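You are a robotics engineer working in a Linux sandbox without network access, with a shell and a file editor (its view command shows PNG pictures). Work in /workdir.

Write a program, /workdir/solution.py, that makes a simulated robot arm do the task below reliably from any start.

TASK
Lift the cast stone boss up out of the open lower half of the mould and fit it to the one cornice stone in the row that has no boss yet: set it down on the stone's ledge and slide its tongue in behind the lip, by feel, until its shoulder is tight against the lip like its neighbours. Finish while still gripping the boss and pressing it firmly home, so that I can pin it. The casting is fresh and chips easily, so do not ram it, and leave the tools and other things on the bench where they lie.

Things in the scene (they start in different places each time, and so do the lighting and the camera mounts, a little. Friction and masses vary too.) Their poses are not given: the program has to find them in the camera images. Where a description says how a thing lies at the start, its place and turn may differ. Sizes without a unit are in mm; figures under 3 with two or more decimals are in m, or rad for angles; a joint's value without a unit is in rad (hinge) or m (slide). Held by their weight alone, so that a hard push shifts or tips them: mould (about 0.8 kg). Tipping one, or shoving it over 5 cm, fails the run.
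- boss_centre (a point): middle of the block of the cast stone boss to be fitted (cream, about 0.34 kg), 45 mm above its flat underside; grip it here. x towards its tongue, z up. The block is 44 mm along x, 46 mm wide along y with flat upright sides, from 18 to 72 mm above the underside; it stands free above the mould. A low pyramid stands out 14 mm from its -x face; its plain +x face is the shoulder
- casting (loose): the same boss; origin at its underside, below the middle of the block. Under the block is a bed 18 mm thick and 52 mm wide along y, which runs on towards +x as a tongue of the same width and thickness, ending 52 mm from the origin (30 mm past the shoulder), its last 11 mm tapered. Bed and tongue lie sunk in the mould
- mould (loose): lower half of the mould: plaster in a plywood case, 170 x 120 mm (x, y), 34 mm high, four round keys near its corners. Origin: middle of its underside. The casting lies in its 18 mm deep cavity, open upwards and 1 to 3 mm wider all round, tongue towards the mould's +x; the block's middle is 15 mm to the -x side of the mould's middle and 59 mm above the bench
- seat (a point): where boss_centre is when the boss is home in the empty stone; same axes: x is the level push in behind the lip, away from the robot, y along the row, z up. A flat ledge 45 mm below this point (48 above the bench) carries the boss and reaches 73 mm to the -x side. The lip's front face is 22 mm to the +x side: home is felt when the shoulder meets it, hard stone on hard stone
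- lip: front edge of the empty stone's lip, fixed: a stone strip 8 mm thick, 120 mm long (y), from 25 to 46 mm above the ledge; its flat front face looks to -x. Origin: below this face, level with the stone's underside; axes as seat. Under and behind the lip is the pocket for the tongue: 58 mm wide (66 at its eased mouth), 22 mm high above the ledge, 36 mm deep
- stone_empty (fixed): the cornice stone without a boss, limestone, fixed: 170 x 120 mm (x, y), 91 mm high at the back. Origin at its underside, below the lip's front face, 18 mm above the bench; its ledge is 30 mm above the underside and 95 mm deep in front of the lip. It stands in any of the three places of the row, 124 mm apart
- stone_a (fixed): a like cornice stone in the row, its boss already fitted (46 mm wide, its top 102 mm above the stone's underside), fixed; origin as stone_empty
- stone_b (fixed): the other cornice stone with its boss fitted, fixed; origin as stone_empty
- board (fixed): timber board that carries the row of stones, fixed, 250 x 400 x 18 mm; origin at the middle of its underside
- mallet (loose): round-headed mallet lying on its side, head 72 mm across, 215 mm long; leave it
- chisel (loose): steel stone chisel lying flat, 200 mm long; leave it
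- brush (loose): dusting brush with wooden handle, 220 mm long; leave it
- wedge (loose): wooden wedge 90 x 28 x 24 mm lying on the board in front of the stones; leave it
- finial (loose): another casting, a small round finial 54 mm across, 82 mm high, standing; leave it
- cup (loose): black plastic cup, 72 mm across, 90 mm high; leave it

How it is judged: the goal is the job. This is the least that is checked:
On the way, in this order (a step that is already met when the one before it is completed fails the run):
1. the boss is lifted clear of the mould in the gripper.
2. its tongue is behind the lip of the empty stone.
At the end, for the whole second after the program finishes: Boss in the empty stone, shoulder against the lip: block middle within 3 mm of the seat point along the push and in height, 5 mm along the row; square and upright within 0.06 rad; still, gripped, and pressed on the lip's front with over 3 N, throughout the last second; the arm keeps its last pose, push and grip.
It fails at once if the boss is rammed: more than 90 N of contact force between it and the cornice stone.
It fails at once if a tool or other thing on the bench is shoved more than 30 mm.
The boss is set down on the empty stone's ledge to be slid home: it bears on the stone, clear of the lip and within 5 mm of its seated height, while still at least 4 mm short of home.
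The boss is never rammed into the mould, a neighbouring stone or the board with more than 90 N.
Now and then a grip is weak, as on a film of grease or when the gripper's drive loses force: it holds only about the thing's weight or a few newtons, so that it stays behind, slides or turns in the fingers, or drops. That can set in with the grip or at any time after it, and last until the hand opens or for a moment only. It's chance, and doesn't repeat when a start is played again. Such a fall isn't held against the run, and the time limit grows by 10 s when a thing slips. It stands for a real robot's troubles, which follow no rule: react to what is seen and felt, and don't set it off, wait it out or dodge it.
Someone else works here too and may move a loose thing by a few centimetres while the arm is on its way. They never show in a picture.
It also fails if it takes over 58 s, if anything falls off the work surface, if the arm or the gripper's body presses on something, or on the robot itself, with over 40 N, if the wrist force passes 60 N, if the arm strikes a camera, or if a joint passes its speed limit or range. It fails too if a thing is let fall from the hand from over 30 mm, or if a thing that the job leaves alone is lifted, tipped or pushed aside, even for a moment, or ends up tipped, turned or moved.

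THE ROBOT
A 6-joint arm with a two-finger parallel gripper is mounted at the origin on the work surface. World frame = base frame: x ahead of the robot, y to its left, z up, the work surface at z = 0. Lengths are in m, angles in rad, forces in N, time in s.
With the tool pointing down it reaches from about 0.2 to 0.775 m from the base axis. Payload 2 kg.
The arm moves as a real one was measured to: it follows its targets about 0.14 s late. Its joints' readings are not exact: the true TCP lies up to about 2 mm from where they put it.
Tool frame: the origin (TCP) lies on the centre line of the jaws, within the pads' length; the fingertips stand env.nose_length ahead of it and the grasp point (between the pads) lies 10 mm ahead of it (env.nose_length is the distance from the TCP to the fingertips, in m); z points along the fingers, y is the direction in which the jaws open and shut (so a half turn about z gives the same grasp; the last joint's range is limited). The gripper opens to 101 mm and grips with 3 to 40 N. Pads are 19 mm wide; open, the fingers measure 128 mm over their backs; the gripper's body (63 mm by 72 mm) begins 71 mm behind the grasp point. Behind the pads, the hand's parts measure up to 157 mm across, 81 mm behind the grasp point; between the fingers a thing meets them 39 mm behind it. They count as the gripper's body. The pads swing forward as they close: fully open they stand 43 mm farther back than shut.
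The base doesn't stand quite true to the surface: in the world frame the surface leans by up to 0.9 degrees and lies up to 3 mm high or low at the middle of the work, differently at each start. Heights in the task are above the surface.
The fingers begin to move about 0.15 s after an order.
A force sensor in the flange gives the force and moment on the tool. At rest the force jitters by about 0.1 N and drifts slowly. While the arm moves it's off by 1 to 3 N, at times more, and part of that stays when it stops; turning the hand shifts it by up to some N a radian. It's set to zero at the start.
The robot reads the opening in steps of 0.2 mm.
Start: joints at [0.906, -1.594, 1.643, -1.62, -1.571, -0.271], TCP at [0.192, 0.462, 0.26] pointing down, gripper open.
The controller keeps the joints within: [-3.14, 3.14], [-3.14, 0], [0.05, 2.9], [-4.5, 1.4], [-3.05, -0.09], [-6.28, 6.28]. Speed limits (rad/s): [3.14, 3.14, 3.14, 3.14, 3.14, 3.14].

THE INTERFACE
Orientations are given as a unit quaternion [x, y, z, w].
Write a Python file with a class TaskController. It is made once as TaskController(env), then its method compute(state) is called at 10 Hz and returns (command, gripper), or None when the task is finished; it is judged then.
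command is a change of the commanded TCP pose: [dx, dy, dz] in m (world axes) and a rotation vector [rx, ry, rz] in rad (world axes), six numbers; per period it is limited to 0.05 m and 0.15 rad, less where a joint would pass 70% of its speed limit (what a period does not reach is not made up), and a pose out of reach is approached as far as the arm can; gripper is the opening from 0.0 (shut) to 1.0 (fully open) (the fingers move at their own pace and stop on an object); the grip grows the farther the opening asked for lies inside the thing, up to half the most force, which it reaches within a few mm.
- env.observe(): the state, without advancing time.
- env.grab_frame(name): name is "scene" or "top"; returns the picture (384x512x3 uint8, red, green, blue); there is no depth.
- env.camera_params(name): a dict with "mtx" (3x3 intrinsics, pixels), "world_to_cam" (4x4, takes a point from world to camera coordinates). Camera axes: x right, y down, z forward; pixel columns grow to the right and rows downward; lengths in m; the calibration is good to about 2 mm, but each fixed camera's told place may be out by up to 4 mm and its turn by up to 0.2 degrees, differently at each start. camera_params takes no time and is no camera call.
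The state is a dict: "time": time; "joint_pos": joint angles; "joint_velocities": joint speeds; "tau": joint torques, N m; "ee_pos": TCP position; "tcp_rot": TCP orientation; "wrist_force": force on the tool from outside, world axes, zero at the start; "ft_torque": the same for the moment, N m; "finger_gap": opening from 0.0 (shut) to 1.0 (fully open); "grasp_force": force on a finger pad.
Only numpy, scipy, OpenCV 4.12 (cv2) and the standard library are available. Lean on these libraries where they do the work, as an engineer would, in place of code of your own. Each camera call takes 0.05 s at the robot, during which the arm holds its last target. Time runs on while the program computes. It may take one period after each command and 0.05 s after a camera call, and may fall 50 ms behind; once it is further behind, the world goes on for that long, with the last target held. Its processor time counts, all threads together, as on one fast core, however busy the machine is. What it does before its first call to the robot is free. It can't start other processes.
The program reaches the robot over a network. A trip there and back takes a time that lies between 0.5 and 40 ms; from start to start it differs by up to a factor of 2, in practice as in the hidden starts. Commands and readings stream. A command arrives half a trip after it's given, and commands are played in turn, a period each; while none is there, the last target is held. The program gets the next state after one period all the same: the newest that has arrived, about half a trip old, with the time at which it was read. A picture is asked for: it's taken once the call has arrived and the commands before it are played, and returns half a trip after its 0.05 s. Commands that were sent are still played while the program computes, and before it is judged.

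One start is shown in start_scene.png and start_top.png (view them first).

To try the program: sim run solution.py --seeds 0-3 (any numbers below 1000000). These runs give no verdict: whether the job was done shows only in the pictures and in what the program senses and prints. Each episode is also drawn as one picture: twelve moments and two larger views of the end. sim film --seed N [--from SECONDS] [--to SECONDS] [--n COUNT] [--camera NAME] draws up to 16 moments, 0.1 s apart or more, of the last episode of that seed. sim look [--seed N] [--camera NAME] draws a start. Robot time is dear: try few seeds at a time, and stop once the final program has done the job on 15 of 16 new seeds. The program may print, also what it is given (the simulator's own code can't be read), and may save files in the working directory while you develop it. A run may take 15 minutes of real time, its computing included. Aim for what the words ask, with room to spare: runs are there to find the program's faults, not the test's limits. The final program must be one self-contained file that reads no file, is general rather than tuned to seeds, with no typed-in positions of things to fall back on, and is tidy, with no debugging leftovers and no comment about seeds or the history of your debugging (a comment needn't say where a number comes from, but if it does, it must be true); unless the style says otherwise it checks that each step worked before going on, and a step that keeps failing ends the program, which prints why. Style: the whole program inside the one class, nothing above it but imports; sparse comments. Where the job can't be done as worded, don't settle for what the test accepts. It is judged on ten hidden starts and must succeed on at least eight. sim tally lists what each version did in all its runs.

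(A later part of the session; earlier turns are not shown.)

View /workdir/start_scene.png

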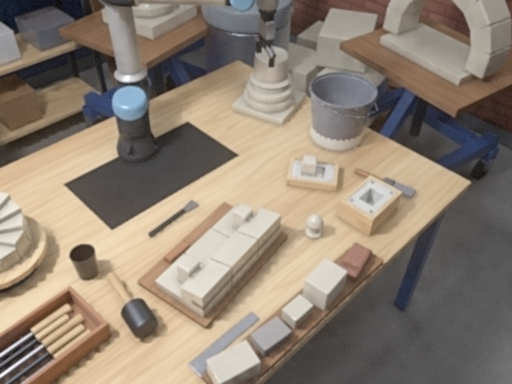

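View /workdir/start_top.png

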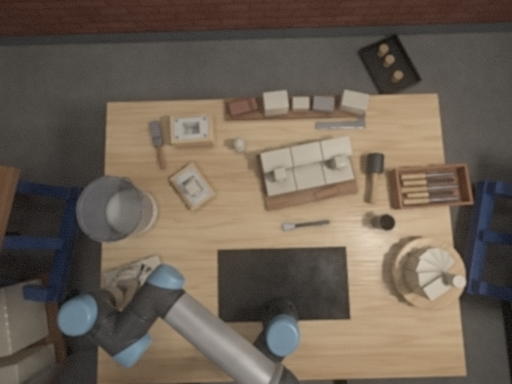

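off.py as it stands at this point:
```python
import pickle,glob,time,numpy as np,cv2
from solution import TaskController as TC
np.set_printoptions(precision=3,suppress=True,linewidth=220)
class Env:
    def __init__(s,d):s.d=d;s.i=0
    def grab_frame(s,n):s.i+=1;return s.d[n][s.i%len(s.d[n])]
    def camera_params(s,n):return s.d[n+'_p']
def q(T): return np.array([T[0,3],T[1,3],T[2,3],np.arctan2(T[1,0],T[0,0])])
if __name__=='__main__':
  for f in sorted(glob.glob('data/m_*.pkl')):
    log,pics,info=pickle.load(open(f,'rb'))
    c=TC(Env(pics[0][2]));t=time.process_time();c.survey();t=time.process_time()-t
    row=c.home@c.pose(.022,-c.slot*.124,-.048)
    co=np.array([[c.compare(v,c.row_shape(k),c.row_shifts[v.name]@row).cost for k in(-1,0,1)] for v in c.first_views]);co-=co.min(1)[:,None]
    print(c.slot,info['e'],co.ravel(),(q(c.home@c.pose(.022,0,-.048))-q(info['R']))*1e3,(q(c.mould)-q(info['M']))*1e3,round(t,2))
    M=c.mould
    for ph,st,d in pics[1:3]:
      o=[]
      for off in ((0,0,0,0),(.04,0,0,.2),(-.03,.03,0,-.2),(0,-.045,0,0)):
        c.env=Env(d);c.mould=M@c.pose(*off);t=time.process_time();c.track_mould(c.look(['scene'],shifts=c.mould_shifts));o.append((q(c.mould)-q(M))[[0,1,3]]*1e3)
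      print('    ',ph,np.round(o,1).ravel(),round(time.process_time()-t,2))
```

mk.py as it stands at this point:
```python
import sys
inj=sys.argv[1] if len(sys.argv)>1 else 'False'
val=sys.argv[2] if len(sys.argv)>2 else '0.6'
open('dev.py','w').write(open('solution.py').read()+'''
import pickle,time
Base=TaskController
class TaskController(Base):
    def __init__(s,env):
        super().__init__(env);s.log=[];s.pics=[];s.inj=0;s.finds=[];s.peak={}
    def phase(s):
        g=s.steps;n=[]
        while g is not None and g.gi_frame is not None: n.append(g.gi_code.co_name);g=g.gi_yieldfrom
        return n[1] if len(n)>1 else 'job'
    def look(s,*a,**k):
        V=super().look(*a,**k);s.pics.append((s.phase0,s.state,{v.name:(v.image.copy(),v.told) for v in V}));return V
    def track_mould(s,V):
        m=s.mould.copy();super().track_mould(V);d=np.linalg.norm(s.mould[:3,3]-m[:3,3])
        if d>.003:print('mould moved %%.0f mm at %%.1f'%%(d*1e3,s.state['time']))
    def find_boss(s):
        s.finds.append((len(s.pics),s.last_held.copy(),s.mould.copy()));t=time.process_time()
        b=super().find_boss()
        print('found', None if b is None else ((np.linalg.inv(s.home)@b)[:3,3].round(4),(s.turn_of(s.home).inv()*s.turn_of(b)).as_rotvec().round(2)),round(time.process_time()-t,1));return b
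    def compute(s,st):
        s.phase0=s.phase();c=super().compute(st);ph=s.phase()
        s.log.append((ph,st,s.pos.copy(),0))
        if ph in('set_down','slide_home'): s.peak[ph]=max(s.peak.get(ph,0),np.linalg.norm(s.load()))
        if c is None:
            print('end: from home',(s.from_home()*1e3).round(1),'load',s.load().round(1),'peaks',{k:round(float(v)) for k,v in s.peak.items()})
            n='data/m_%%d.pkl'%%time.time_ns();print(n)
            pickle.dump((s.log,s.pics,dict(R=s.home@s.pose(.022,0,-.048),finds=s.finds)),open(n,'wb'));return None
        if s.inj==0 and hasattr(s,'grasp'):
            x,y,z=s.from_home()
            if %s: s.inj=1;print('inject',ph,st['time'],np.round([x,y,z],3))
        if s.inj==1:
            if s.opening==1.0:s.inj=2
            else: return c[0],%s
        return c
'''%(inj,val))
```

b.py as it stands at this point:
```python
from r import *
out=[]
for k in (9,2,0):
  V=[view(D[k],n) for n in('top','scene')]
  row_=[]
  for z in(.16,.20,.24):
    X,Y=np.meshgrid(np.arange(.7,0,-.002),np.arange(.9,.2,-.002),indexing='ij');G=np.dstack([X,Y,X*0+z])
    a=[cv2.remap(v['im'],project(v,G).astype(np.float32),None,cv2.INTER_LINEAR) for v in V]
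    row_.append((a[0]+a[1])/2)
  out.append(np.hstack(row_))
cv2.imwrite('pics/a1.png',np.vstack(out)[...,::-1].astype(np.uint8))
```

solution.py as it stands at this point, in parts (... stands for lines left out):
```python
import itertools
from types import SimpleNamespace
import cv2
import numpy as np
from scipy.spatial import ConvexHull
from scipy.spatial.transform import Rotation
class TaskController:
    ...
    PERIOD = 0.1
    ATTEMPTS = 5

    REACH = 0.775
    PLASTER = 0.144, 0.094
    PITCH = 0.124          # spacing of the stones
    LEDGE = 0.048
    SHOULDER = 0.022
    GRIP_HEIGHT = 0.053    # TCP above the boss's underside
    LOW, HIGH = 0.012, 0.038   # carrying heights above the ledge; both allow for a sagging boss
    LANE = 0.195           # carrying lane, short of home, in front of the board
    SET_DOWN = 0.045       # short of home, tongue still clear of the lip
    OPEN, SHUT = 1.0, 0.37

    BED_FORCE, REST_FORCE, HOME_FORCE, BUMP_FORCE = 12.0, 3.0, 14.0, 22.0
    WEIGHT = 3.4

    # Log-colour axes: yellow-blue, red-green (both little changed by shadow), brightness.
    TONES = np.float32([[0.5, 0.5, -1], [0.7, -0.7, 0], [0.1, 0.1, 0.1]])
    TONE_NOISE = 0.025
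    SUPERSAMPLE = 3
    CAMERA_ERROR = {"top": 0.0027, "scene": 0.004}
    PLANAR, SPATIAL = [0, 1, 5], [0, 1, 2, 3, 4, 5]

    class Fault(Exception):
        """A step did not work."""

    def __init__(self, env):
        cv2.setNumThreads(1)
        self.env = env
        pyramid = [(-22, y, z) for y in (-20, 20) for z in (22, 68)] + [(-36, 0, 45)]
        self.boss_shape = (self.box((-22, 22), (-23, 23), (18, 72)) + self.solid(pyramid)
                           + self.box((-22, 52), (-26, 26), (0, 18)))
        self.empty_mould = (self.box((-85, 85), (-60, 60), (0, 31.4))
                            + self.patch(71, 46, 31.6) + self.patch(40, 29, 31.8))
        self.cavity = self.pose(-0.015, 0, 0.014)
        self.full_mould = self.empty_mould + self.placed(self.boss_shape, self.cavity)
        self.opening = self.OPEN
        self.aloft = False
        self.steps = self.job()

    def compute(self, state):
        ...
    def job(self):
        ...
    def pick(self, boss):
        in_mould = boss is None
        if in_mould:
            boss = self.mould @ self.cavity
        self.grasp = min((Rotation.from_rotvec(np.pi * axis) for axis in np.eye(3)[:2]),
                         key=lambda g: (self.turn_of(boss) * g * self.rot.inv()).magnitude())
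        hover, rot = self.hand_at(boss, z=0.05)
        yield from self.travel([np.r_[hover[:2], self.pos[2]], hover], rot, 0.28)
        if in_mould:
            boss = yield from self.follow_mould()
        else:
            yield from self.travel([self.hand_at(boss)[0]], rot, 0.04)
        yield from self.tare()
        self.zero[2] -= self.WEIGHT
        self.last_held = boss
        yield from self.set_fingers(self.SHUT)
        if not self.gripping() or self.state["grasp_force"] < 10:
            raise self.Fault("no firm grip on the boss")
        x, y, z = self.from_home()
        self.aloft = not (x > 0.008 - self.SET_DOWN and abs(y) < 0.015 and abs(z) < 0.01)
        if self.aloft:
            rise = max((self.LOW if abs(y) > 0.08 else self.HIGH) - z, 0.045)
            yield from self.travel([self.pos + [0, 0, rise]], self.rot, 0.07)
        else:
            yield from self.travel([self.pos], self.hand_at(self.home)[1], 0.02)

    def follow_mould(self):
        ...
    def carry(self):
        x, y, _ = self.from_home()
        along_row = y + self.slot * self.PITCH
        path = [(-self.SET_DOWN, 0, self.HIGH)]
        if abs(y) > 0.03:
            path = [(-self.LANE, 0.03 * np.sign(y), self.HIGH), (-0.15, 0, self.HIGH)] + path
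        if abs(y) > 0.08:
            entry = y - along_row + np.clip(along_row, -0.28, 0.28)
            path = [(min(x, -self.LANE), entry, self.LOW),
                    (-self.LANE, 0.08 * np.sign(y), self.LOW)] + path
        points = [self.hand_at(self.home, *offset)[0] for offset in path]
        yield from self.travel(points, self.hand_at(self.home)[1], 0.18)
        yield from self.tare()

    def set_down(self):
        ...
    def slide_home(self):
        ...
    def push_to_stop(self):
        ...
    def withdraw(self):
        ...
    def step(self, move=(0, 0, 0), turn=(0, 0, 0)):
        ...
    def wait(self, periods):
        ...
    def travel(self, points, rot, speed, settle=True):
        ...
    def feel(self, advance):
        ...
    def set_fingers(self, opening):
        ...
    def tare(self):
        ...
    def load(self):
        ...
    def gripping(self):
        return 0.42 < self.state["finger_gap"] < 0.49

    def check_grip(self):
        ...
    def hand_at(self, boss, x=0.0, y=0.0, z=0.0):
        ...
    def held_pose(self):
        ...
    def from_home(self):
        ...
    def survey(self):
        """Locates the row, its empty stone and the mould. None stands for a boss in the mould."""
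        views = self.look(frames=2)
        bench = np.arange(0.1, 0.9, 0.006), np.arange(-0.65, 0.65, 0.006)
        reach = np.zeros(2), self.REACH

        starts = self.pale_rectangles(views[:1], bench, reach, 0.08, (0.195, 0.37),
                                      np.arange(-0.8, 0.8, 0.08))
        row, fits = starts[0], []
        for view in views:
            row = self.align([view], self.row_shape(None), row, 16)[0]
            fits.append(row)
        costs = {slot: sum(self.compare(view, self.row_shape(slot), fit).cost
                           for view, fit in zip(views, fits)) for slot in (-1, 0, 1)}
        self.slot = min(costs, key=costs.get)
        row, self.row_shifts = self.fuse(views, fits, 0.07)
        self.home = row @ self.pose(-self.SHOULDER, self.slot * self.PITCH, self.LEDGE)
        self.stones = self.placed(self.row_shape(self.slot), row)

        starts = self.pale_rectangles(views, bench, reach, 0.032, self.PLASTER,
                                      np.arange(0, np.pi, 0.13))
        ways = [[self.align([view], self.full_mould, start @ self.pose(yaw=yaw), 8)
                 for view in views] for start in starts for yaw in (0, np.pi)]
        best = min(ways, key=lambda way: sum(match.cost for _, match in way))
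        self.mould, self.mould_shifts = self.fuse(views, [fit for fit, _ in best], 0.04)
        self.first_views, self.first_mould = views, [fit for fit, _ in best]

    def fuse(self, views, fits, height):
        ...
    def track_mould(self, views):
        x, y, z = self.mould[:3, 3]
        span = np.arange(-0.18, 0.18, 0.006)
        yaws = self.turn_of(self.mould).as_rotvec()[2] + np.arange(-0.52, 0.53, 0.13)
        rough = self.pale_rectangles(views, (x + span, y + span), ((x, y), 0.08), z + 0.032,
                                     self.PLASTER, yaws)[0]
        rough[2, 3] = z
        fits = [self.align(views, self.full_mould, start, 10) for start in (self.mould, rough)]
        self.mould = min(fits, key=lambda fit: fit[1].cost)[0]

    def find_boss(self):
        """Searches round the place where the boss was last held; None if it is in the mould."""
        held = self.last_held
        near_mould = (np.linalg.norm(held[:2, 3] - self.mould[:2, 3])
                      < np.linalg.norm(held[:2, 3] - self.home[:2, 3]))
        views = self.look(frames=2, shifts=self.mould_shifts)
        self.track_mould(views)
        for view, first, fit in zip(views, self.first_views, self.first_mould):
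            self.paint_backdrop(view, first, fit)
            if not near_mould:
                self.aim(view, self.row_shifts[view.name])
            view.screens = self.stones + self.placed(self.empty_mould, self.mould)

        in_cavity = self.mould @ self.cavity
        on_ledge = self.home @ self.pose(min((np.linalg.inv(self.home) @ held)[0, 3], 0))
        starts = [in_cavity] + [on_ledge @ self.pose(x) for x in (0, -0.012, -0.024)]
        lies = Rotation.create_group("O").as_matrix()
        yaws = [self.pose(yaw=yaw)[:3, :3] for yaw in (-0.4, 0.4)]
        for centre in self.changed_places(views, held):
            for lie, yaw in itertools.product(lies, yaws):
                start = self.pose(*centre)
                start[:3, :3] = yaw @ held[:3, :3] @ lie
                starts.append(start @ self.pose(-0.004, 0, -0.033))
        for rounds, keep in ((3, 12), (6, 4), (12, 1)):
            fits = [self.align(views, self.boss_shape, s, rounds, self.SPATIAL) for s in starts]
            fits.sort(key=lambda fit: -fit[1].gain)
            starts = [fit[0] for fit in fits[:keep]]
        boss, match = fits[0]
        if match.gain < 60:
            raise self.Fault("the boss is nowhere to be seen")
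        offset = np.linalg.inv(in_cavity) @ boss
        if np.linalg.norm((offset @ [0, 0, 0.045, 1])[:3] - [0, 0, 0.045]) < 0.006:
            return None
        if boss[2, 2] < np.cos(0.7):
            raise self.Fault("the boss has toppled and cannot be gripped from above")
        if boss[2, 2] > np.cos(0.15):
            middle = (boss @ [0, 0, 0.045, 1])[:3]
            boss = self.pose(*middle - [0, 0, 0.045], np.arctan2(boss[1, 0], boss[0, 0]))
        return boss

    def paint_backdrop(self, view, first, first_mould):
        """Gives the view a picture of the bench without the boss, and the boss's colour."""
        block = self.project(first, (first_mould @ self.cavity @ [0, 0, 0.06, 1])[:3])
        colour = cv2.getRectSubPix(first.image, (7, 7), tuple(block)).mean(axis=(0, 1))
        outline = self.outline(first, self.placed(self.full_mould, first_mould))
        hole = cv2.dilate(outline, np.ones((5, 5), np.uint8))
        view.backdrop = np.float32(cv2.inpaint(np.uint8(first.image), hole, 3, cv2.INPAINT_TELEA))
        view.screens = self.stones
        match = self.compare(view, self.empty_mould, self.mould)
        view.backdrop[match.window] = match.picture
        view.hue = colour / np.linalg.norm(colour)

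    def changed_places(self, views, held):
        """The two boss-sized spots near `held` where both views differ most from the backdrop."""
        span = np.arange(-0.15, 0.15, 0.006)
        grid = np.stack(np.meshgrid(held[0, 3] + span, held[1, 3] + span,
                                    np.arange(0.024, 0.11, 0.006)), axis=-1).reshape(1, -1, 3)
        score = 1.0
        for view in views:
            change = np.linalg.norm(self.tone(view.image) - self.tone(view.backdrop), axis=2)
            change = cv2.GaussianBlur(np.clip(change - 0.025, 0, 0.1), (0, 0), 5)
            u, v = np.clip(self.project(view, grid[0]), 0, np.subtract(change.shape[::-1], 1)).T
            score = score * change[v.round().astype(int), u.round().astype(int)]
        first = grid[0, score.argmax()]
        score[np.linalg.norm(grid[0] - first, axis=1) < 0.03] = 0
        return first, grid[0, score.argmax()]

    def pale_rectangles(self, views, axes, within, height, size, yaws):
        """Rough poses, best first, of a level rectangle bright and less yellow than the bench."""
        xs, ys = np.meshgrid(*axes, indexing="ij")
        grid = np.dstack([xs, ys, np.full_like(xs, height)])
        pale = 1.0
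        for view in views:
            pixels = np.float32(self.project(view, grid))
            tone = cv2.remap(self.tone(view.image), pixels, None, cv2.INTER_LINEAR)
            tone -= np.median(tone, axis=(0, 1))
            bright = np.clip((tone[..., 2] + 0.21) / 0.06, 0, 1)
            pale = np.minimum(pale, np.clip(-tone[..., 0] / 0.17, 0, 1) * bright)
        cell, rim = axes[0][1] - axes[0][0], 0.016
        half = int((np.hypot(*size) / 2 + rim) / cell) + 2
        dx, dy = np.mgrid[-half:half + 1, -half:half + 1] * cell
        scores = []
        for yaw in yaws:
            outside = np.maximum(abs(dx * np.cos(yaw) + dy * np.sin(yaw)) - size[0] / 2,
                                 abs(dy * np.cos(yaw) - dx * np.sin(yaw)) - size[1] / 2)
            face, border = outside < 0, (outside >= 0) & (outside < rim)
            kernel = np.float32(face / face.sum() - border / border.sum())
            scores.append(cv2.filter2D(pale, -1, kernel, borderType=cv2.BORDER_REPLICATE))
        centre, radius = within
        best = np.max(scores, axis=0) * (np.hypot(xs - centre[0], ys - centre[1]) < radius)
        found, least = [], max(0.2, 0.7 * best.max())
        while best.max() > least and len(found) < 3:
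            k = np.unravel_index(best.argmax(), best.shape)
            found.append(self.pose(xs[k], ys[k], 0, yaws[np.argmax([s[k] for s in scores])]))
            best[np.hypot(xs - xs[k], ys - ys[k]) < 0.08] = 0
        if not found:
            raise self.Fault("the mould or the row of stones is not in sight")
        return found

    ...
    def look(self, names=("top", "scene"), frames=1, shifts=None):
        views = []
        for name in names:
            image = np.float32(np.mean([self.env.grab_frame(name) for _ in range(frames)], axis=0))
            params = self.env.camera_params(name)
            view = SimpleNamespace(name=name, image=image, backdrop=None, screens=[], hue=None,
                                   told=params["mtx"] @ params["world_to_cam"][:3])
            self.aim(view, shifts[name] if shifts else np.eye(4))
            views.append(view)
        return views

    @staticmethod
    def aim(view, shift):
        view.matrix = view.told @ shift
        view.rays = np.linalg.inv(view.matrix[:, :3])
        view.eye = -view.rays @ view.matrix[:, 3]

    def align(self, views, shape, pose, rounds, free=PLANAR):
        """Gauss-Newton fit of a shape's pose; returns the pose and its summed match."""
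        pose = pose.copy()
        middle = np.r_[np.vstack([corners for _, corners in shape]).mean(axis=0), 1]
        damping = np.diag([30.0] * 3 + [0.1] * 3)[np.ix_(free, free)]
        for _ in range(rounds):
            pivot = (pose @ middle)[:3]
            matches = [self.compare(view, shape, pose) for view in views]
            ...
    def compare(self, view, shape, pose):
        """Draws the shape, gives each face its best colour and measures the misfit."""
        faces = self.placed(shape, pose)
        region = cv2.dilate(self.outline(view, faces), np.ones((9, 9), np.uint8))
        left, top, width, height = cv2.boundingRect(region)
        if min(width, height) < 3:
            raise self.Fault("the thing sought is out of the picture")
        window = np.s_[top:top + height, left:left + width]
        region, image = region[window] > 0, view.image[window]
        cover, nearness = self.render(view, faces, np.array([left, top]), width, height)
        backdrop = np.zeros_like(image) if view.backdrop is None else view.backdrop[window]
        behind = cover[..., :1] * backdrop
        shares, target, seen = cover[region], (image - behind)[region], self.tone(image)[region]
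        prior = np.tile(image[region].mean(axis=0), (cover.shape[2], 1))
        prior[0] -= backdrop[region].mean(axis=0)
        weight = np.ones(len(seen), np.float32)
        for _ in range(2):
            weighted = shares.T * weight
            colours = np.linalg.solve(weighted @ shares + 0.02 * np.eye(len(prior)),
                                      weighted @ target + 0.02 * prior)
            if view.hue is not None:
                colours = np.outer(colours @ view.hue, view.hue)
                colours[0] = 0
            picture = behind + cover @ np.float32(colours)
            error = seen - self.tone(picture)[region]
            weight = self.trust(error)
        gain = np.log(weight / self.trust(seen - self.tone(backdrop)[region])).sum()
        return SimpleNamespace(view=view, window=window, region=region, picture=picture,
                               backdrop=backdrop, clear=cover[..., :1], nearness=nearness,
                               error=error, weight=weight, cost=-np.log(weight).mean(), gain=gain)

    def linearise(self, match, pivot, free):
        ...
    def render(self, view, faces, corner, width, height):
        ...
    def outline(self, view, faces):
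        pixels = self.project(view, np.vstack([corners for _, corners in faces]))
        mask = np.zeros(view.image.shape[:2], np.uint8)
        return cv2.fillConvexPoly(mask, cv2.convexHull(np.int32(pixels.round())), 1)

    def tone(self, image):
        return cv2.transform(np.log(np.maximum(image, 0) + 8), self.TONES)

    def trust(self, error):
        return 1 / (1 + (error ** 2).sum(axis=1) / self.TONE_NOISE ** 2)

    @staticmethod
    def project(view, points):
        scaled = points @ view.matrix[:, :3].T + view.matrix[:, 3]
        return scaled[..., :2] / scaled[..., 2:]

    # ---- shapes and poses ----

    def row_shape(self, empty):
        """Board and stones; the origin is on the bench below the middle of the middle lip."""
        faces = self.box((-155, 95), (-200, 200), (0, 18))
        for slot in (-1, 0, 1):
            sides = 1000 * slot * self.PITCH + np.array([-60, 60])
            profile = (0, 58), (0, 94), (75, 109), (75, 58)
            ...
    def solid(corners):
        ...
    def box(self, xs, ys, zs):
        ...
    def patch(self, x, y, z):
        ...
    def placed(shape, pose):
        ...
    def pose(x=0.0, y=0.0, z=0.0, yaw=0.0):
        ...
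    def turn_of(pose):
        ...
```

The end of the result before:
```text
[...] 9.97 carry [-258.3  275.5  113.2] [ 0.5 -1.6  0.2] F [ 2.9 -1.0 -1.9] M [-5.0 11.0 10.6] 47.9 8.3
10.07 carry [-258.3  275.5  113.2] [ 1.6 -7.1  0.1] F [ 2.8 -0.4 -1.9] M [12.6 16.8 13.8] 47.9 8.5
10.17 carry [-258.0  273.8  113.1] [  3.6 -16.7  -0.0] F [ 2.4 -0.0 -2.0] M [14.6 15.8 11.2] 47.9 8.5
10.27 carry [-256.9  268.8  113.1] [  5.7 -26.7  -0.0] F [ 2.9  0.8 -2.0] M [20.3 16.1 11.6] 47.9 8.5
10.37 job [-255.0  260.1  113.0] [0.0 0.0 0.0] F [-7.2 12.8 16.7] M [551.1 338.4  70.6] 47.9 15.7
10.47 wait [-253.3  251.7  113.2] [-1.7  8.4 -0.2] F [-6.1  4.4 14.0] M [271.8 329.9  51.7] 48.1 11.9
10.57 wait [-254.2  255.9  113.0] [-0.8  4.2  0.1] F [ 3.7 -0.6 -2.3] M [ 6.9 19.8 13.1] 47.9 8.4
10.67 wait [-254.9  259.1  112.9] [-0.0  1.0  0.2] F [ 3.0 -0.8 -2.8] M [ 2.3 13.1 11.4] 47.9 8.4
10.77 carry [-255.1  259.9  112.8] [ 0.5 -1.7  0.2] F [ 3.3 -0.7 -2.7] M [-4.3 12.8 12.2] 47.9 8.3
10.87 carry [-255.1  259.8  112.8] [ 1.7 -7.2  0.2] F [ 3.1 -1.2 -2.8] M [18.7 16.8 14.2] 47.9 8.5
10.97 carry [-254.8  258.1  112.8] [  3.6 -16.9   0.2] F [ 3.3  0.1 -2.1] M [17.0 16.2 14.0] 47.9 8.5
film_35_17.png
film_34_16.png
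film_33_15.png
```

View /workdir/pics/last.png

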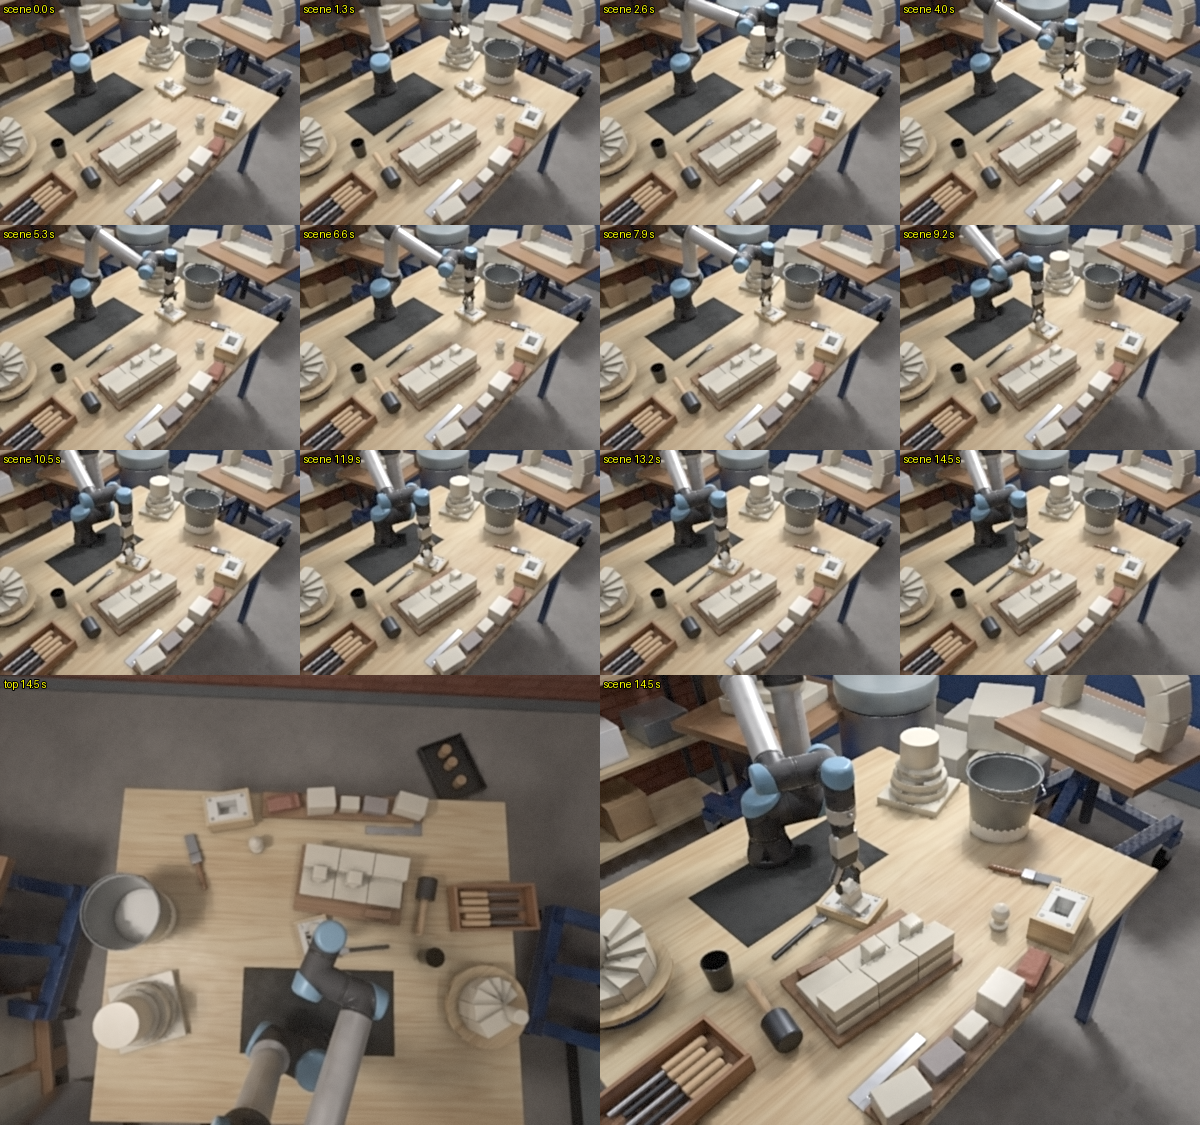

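```bash
cd /workdir; python3 - <<'E'
s=open('solution.py').read()
def rep(a,b):
    global s
    assert s.count(a)==1,a
    s=s.replace(a,b)
rep('''    LOW, HIGH = 0.012, 0.038   # carrying heights above the ledge; both allow for a sagging boss
''','''    CARRY = 0.038          # above the ledge: clears it even with the boss at the fingertips
''')
rep("max((self.LOW if abs(y) > 0.08 else self.HIGH) - z, 0.045)","max(self.CARRY - z, 0.02)")
a=s.index('        path = [(-self.SET_DOWN, 0, self');b=s.index('        yield from self.travel(points, self.hand_at')
s=s[:a]+'''        path = [(-self.SET_DOWN, 0)]
        if abs(y) > 0.03:
            entry = y - along_row + np.clip(along_row, -0.28, 0.28)
            path = [(min(x, -self.LANE), entry), (-self.LANE, np.clip(y, -0.04, 0.04)),
                    (0.05 - self.LANE, 0)] + path
        points = [self.hand_at(self.home, x, y, self.CARRY)[0] for x, y in path]
'''+s[b:]
rep('''return 0.42 < self.state["finger_gap"] < 0.49''','''return 0.43 < self.state["finger_gap"] < 0.47 and self.state["grasp_force"] > 0.5''')
open('solution.py','w').write(s)
m=open('mk.py').read()
m=m.replace("        b=super().find_boss()\n","""        if STOP:
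            d={n:[s.env.grab_frame(n) for i in range(2)] for n in('top','scene')}
            for n in('top','scene'):d[n+'_p']=s.env.camera_params(n)
            keep={k:v for k,v in s.__dict__.items() if k not in('env','steps','log','pics')}
            pickle.dump((d,keep),open('data/f_%%d.pkl'%%time.time_ns(),'wb'));s.stop=1;return None
        b=super().find_boss()
""").replace("        s.phase0=s.phase()","        if hasattr(s,'stop'):return None\n        s.phase0=s.phase()").replace("Base=TaskController","Base=TaskController;STOP=%s").replace("%(inj,val)","%(len(sys.argv)>3,inj,val)")
open('mk.py','w').write(m)
E
r(){ python3 mk.py "$1" 0.5 stop; sim run dev.py --seeds $2 | grep -E "^seed.*ran|inject| s: "; }
r "ph=='carry' and abs(y)<0.2 and x<-.18" 20-23
r "ph=='set_down' and z<.025" 24-25
r "ph=='slide_home' and x>-.02" 26-27
r "ph=='pick' and s.aloft and z>0.0" 28-29
r "ph=='carry' and np.linalg.norm(s.state['ee_pos'][:2]-(s.mould@s.cavity)[:2,3])>0.001" 30-31
ls data/f_*
```

```bash
cd /workdir; cat > fo.py <<'E'
from off import *
import sys
class C(TC):
    def align(s,V,shape,*a):
        r=super().align(V,shape,*a)
        if shape is s.boss_shape:s.V=V;s.all.append(r)
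        return r
t=[]
for i,f in enumerate(sorted(glob.glob('data/f_*.pkl'))):
    d,keep=pickle.load(open(f,'rb'));c=C(Env(d));sh={k:v for k,v in c.__dict__.items() if k.endswith('shape') or 'y_mould' in k or k in('full_mould','env')};c.__dict__.update(keep);c.__dict__.update(sh);c.all=[]
    t0=time.process_time()
    try:b=c.find_boss();r='mould' if b is None else 'ok'
    except c.Fault as e:r=str(e);b=None
    m=max(c.all,key=lambda a:a[1].gain)
    if b is None:b=m[0] if r!='mould' else c.mould@c.cavity
    rel=np.linalg.inv(c.home)@b
    print(i,r,rel[:3,3],'up',b[2,:3],'yaw %.2f'%np.arctan2(rel[1,0],rel[0,0]),'gain %.0f best %.0f'%(sum(c.compare(v,c.boss_shape,b).gain for v in c.V),m[1].gain),round(time.process_time()-t0,1))
    col=[]
    for v in c.V:
        u=c.project(v,(b@[0,0,.035,1])[:3]);S=6;W=52
        a=cv2.resize(cv2.getRectSubPix(v.image.astype(np.uint8),(W,W),(float(u[0]),float(u[1]))),None,fx=S,fy=S,interpolation=cv2.INTER_CUBIC)[...,::-1].copy()
        for n,p in c.placed(c.boss_shape,b):
            if n@(p[0]-v.eye)<0:cv2.polylines(a,[cv2.convexHull(np.int32((c.project(v,p)-u+W/2)*S))],True,(0,0,255),1)
        cv2.putText(a,str(i),(5,20),0,.7,(255,0,0),2);col.append(a)
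    t.append(np.vstack(col))
while len(t)%6:t.append(t[0]*0)
cv2.imwrite('pics/a1.png',np.vstack([np.hstack(t[i:i+6]) for i in range(0,len(t),6)]))
E
OPENBLAS_NUM_THREADS=1 python3 fo.py
```

View /workdir/pics/a1.png

```text
seed 20: ran (15.37 s, 0.55 s of it while the program computed)
    inject carry 9.2583 [-0.195  0.197  0.038]
    9.5 s: the boss has left the fingers
seed 21: ran (15.02 s, 0.62 s of it while the program computed)
    inject carry 9.225 [-0.275  0.199  0.038]
    9.4 s: the boss has left the fingers
seed 22: ran (16.97 s, 0.66 s of it while the program computed)
    inject carry 10.5667 [-0.195  0.186  0.038]
    10.8 s: the boss has left the fingers
seed 23: ran (14.88 s, 0.68 s of it while the program computed)
    inject carry 8.9833 [-0.22   0.194  0.038]
    9.2 s: the boss has left the fingers
seed 24: ran (13.03 s, 0.82 s of it while the program computed)
    7.2 s: the boss has left the fingers
seed 25: ran (19.74 s, 0.42 s of it while the program computed)
    inject set_down 13.1333 [-0.045  0.     0.024]
    13.3 s: the boss has left the fingers
seed 26: ran (25.92 s, 0.61 s of it while the program computed)
    inject slide_home 19.3167 [-0.02   0.001  0.003]
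    19.5 s: the boss has left the fingers
seed 27: ran (27.64 s, 0.63 s of it while the program computed)
    inject slide_home 20.7417 [-0.02   0.    -0.002]
    20.9 s: the boss has left the fingers
seed 28: ran (12.59 s, 0.68 s of it while the program computed)
    inject pick 6.6917 [-0.301  0.241  0.001]
    6.9 s: the boss has left the fingers
seed 29: ran (12.42 s, 0.51 s of it while the program computed)
    inject pick 6.7167 [-0.094  0.38   0.003]
    6.9 s: the boss has left the fingers
seed 30: ran (14.06 s, 0.65 s of it while the program computed)
    inject carry 8.1583 [-0.074  0.352  0.037]
    8.4 s: the boss has left the fingers
seed 31: ran (13.91 s, 1.0 s of it while the program computed)
    inject carry 8.3083 [-0.218  0.516  0.038]
    8.5 s: the boss has left the fingers
data/f_1799216552153910243.pkl
data/f_1799216552963315013.pkl
data/f_1799216553173846253.pkl
data/f_1799216553764874219.pkl
data/f_1799216589121260286.pkl
data/f_1799216598158873627.pkl
data/f_1799216638125368593.pkl
data/f_1799216639994195165.pkl
data/f_1799216663142558505.pkl
data/f_1799216666178337605.pkl
data/f_1799216691100629219.pkl
data/f_1799216693256969836.pkl
```

```text
0 the boss has toppled and cannot be gripped from above [-0.193  0.196 -0.027] up [ 0.98  -0.197  0.025] yaw 0.31 gain 1496 best 1491 4.6
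1 the boss has toppled and cannot be gripped from above [-0.307  0.128 -0.   ] up [-0.948 -0.315  0.054] yaw 2.76 gain 1415 best 1413 4.7
2 the boss has toppled and cannot be gripped from above [-0.234  0.236  0.   ] up [ 0.104  0.218 -0.97 ] yaw -1.11 gain 1855 best 1861 5.0
3 ok [-0.189  0.15  -0.031] up [-0.347 -0.093  0.933] yaw -0.46 gain 1693 best 1696 4.9
4 ok [-0.046  0.     0.001] up [0. 0. 1.] yaw -0.02 gain 1692 best 1715 5.0
5 the boss has toppled and cannot be gripped from above [-0.157  0.496  0.018] up [-0.953  0.062 -0.297] yaw 0.96 gain 773 best 768 4.7
6 ok [-0.017  0.    -0.001] up [0. 0. 1.] yaw 0.02 gain 1050 best 1071 5.3
7 ok [-0.041 -0.004  0.004] up [-0.427 -0.003  0.904] yaw 0.07 gain 1488 best 1495 5.4
8 the boss has toppled and cannot be gripped from above [-0.344  0.26  -0.025] up [-0.549  0.46   0.698] yaw 0.34 gain 575 best 573 5.2
9 the boss has toppled and cannot be gripped from above [-0.086  0.384  0.026] up [-0.533 -0.501 -0.682] yaw 1.91 gain 792 best 791 4.5
10 the boss has toppled and cannot be gripped from above [-0.063  0.361 -0.002] up [ 0.954 -0.294  0.061] yaw -0.47 gain 1441 best 1439 4.6
11 ok [-0.196  0.537 -0.017] up [-0.003 -0.367  0.93 ] yaw 3.03 gain 672 best 668 6.0
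```

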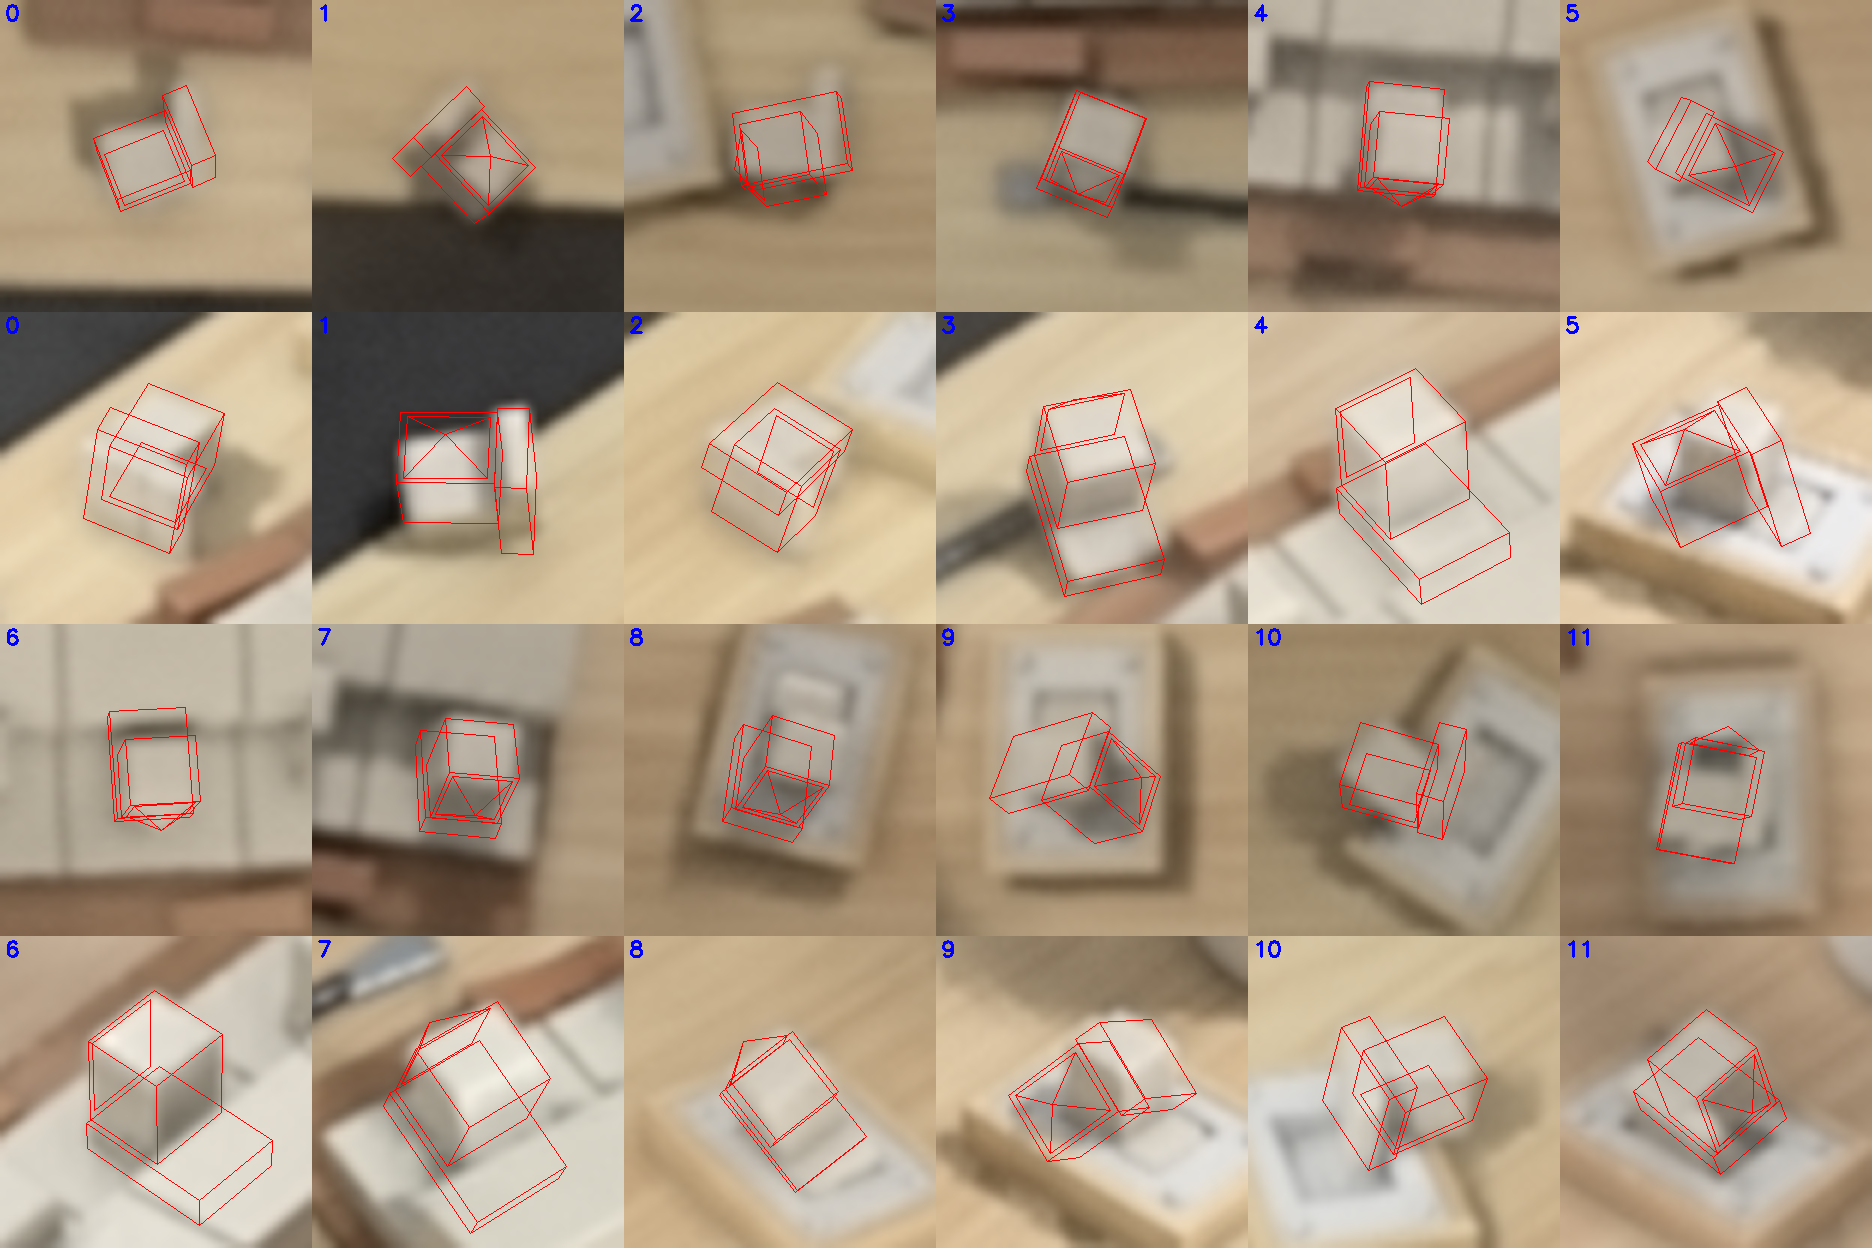

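```bash
cd /workdir; python3 - <<'E'
s=open('solution.py').read()
def rep(a,b):
    global s
    assert s.count(a)==1,a
    s=s.replace(a,b)
a=s.index('    def find_boss');b=s.index('    def paint_backdrop')
s=s[:a]+'''    def find_boss(self):
        """Searches round the place where the boss was last held; None if it is in the mould."""
        held = self.last_held
        views = self.look(frames=2, shifts=self.mould_shifts)
        self.track_mould(views)
        if self.boss_in_mould(views):
            return None
        near_row = (np.linalg.norm(held[:2, 3] - self.home[:2, 3])
                    < np.linalg.norm(held[:2, 3] - self.mould[:2, 3]))
        for view, first, fit in zip(views, self.first_views, self.first_mould):
            self.paint_backdrop(view, first, fit)
            if near_row:
                self.aim(view, self.row_shifts[view.name])
            view.screens = self.stones + self.placed(self.empty_mould, self.mould)

        x, y, _ = (np.linalg.inv(self.home) @ held)[:3, 3]
        if x > -0.06 and abs(y) < 0.02:
            starts = [self.home @ self.pose(x, y) for x in np.arange(0, -0.06, -0.008)]
            boss, gain = self.best_fit(views, starts, self.PLANAR)
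            if gain > self.LEAST_GAIN:
                return boss

        for view in views:
            view.shadow = 0.85
        centre = self.changed_place(views, held)
        starts = []
        for yaw, roll in itertools.product(np.arange(0, 6.2, np.pi / 6), (0, 1.62, -1.62)):
            start = self.pose(*centre, yaw)
            start[:3, :3] = start[:3, :3] @ Rotation.from_rotvec([roll, 0, 0]).as_matrix()
            starts.append(start @ self.pose(-0.004, 0, -0.033))
        boss, gain = self.best_fit(views, starts, self.LEVEL)
        leaning, leaning_gain = self.best_fit(views, [boss], self.SPATIAL)
        if gain < self.LEAST_GAIN:
            raise self.Fault("the boss is nowhere to be seen")
        return leaning if leaning_gain > 1.1 * gain else boss

    def boss_in_mould(self, views):
        now = sum(self.compare(view, self.full_mould, self.mould).cost for view in views)
        empty = sum(self.compare(view, self.empty_mould, self.mould).cost for view in views)
        before = sum(self.compare(view, self.full_mould, fit).cost
                     for view, fit in zip(self.first_views, self.first_mould))
        print('   ',now,before,empty)
        return now < before + 0.1 and now < empty

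    def best_fit(self, views, starts, free):
        for rounds, keep in ((4, 6), (12, 1)):
            fits = [self.align(views, self.boss_shape, start, rounds, free) for start in starts]
            fits.sort(key=lambda fit: -fit[1].gain)
            starts = [fit[0] for fit in fits[:keep]]
        return starts[0], fits[0][1].gain

'''+s[b:]
rep('''    def changed_places(self, views, held):
        """The two boss-sized spots near''','''    def changed_place(self, views, held):
        """The boss-sized spot near''')
rep('''            change = np.linalg.norm(self.tone(view.image) - self.tone(view.backdrop), axis=2)
''','''            change = self.misfit(view, self.tone(view.image), self.tone(view.backdrop), 1)
            change = np.linalg.norm(change, axis=2)
''')
rep('''        first = grid[0, score.argmax()]
        score[np.linalg.norm(grid[0] - first, axis=1) < 0.03] = 0
        return first, grid[0, score.argmax()]
''','''        return grid[score.argmax()]
''')
rep("reshape(1, -1, 3)","reshape(-1, 3)");rep("self.project(view, grid[0])","self.project(view, grid)")
rep("np.arange(-0.15, 0.15, 0.006)","np.arange(-0.18, 0.18, 0.006)")
rep("PLANAR, SPATIAL = [0, 1, 5], [0, 1, 2, 3, 4, 5]","LEAST_GAIN = 150\n    PLANAR, LEVEL, SPATIAL = [0, 1, 5], [0, 1, 2, 5], [0, 1, 2, 3, 4, 5]")
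rep("screens=[], hue=None,\n                                   told=","screens=[], hue=None,\n                                   shadow=0.0, told=")
rep("error = seen - self.tone(picture)[region]","error = self.misfit(view, seen, self.tone(picture)[region], shares[:, 0])")
rep('''        gain = np.log(weight / self.trust(seen - self.tone(backdrop)[region])).sum()
''','''        without = self.trust(self.misfit(view, seen, self.tone(backdrop)[region], 1))
        gain = np.log(weight / without).sum()
''')
rep('''    def trust(self''','''    @staticmethod
    def misfit(view, seen, expected, clear):
        """Tone error; where the backdrop shows, darkening is partly excused as shadow."""
        error = seen - expected
        error[..., 2] -= view.shadow * clear * np.minimum(error[..., 2], 0)
        return error

    def trust(self''')
open('solution.py','w').write(s)
E
sed -i "s/c.__dict__.update(sh);/c.__dict__.update(sh);[setattr(v,'shadow',0.) for v in c.first_views];/; s/    m=max(c.all.*/    if r=='mould':print(i,r);continue\n&/" fo.py
OPENBLAS_NUM_THREADS=1 python3 fo.py
```

View /workdir/pics/a1.png

```text
    1.3453028 1.4269578 1.319493
0 ok [-0.204  0.194 -0.021] up [ 0.    -0.999 -0.049] yaw 0.15 gain 1196 best 1195 1.9
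    1.2972939 1.2964032 1.1969146
1 ok [-0.363  0.097 -0.013] up [ 0.     0.999 -0.049] yaw 1.38 gain 676 best 682 2.2
    1.5654378 1.2725183 1.5145051
2 ok [-0.223  0.188 -0.016] up [ 0.    -0.999 -0.049] yaw 0.19 gain 1620 best 1620 2.6
    1.7513306 1.9067523 1.6847494
3 ok [-0.168  0.144 -0.041] up [0. 0. 1.] yaw 2.61 gain 1281 best 1309 2.6
    1.1536895 1.2170908 1.117543
4 ok [-0.047  0.001  0.   ] up [0. 0. 1.] yaw -0.02 gain 1699 best 1702 0.9
    1.6327326 1.6504178 2.15425
5 mould
    1.946452 1.9036443 1.9814348
6 mould
    1.4577157 1.697115 1.4605582
7 mould
    1.5527811 1.4512732 1.7080073
8 the boss is nowhere to be seen [-0.347  0.254 -0.063] up [0.046 0.221 0.974] yaw 1.78 gain 91 best 82 2.3
    2.07156 2.1385703 2.4153059
9 mould
    2.280274 1.7819903 2.33286
10 ok [-0.078  0.364  0.01 ] up [ 0.    -0.999 -0.049] yaw -0.68 gain 1401 best 1440 1.9
    1.8127999 1.5948843 2.036578
11 ok [-0.205  0.511 -0.016] up [-0.04   0.165  0.985] yaw 1.59 gain 235 best 234 2.5
```

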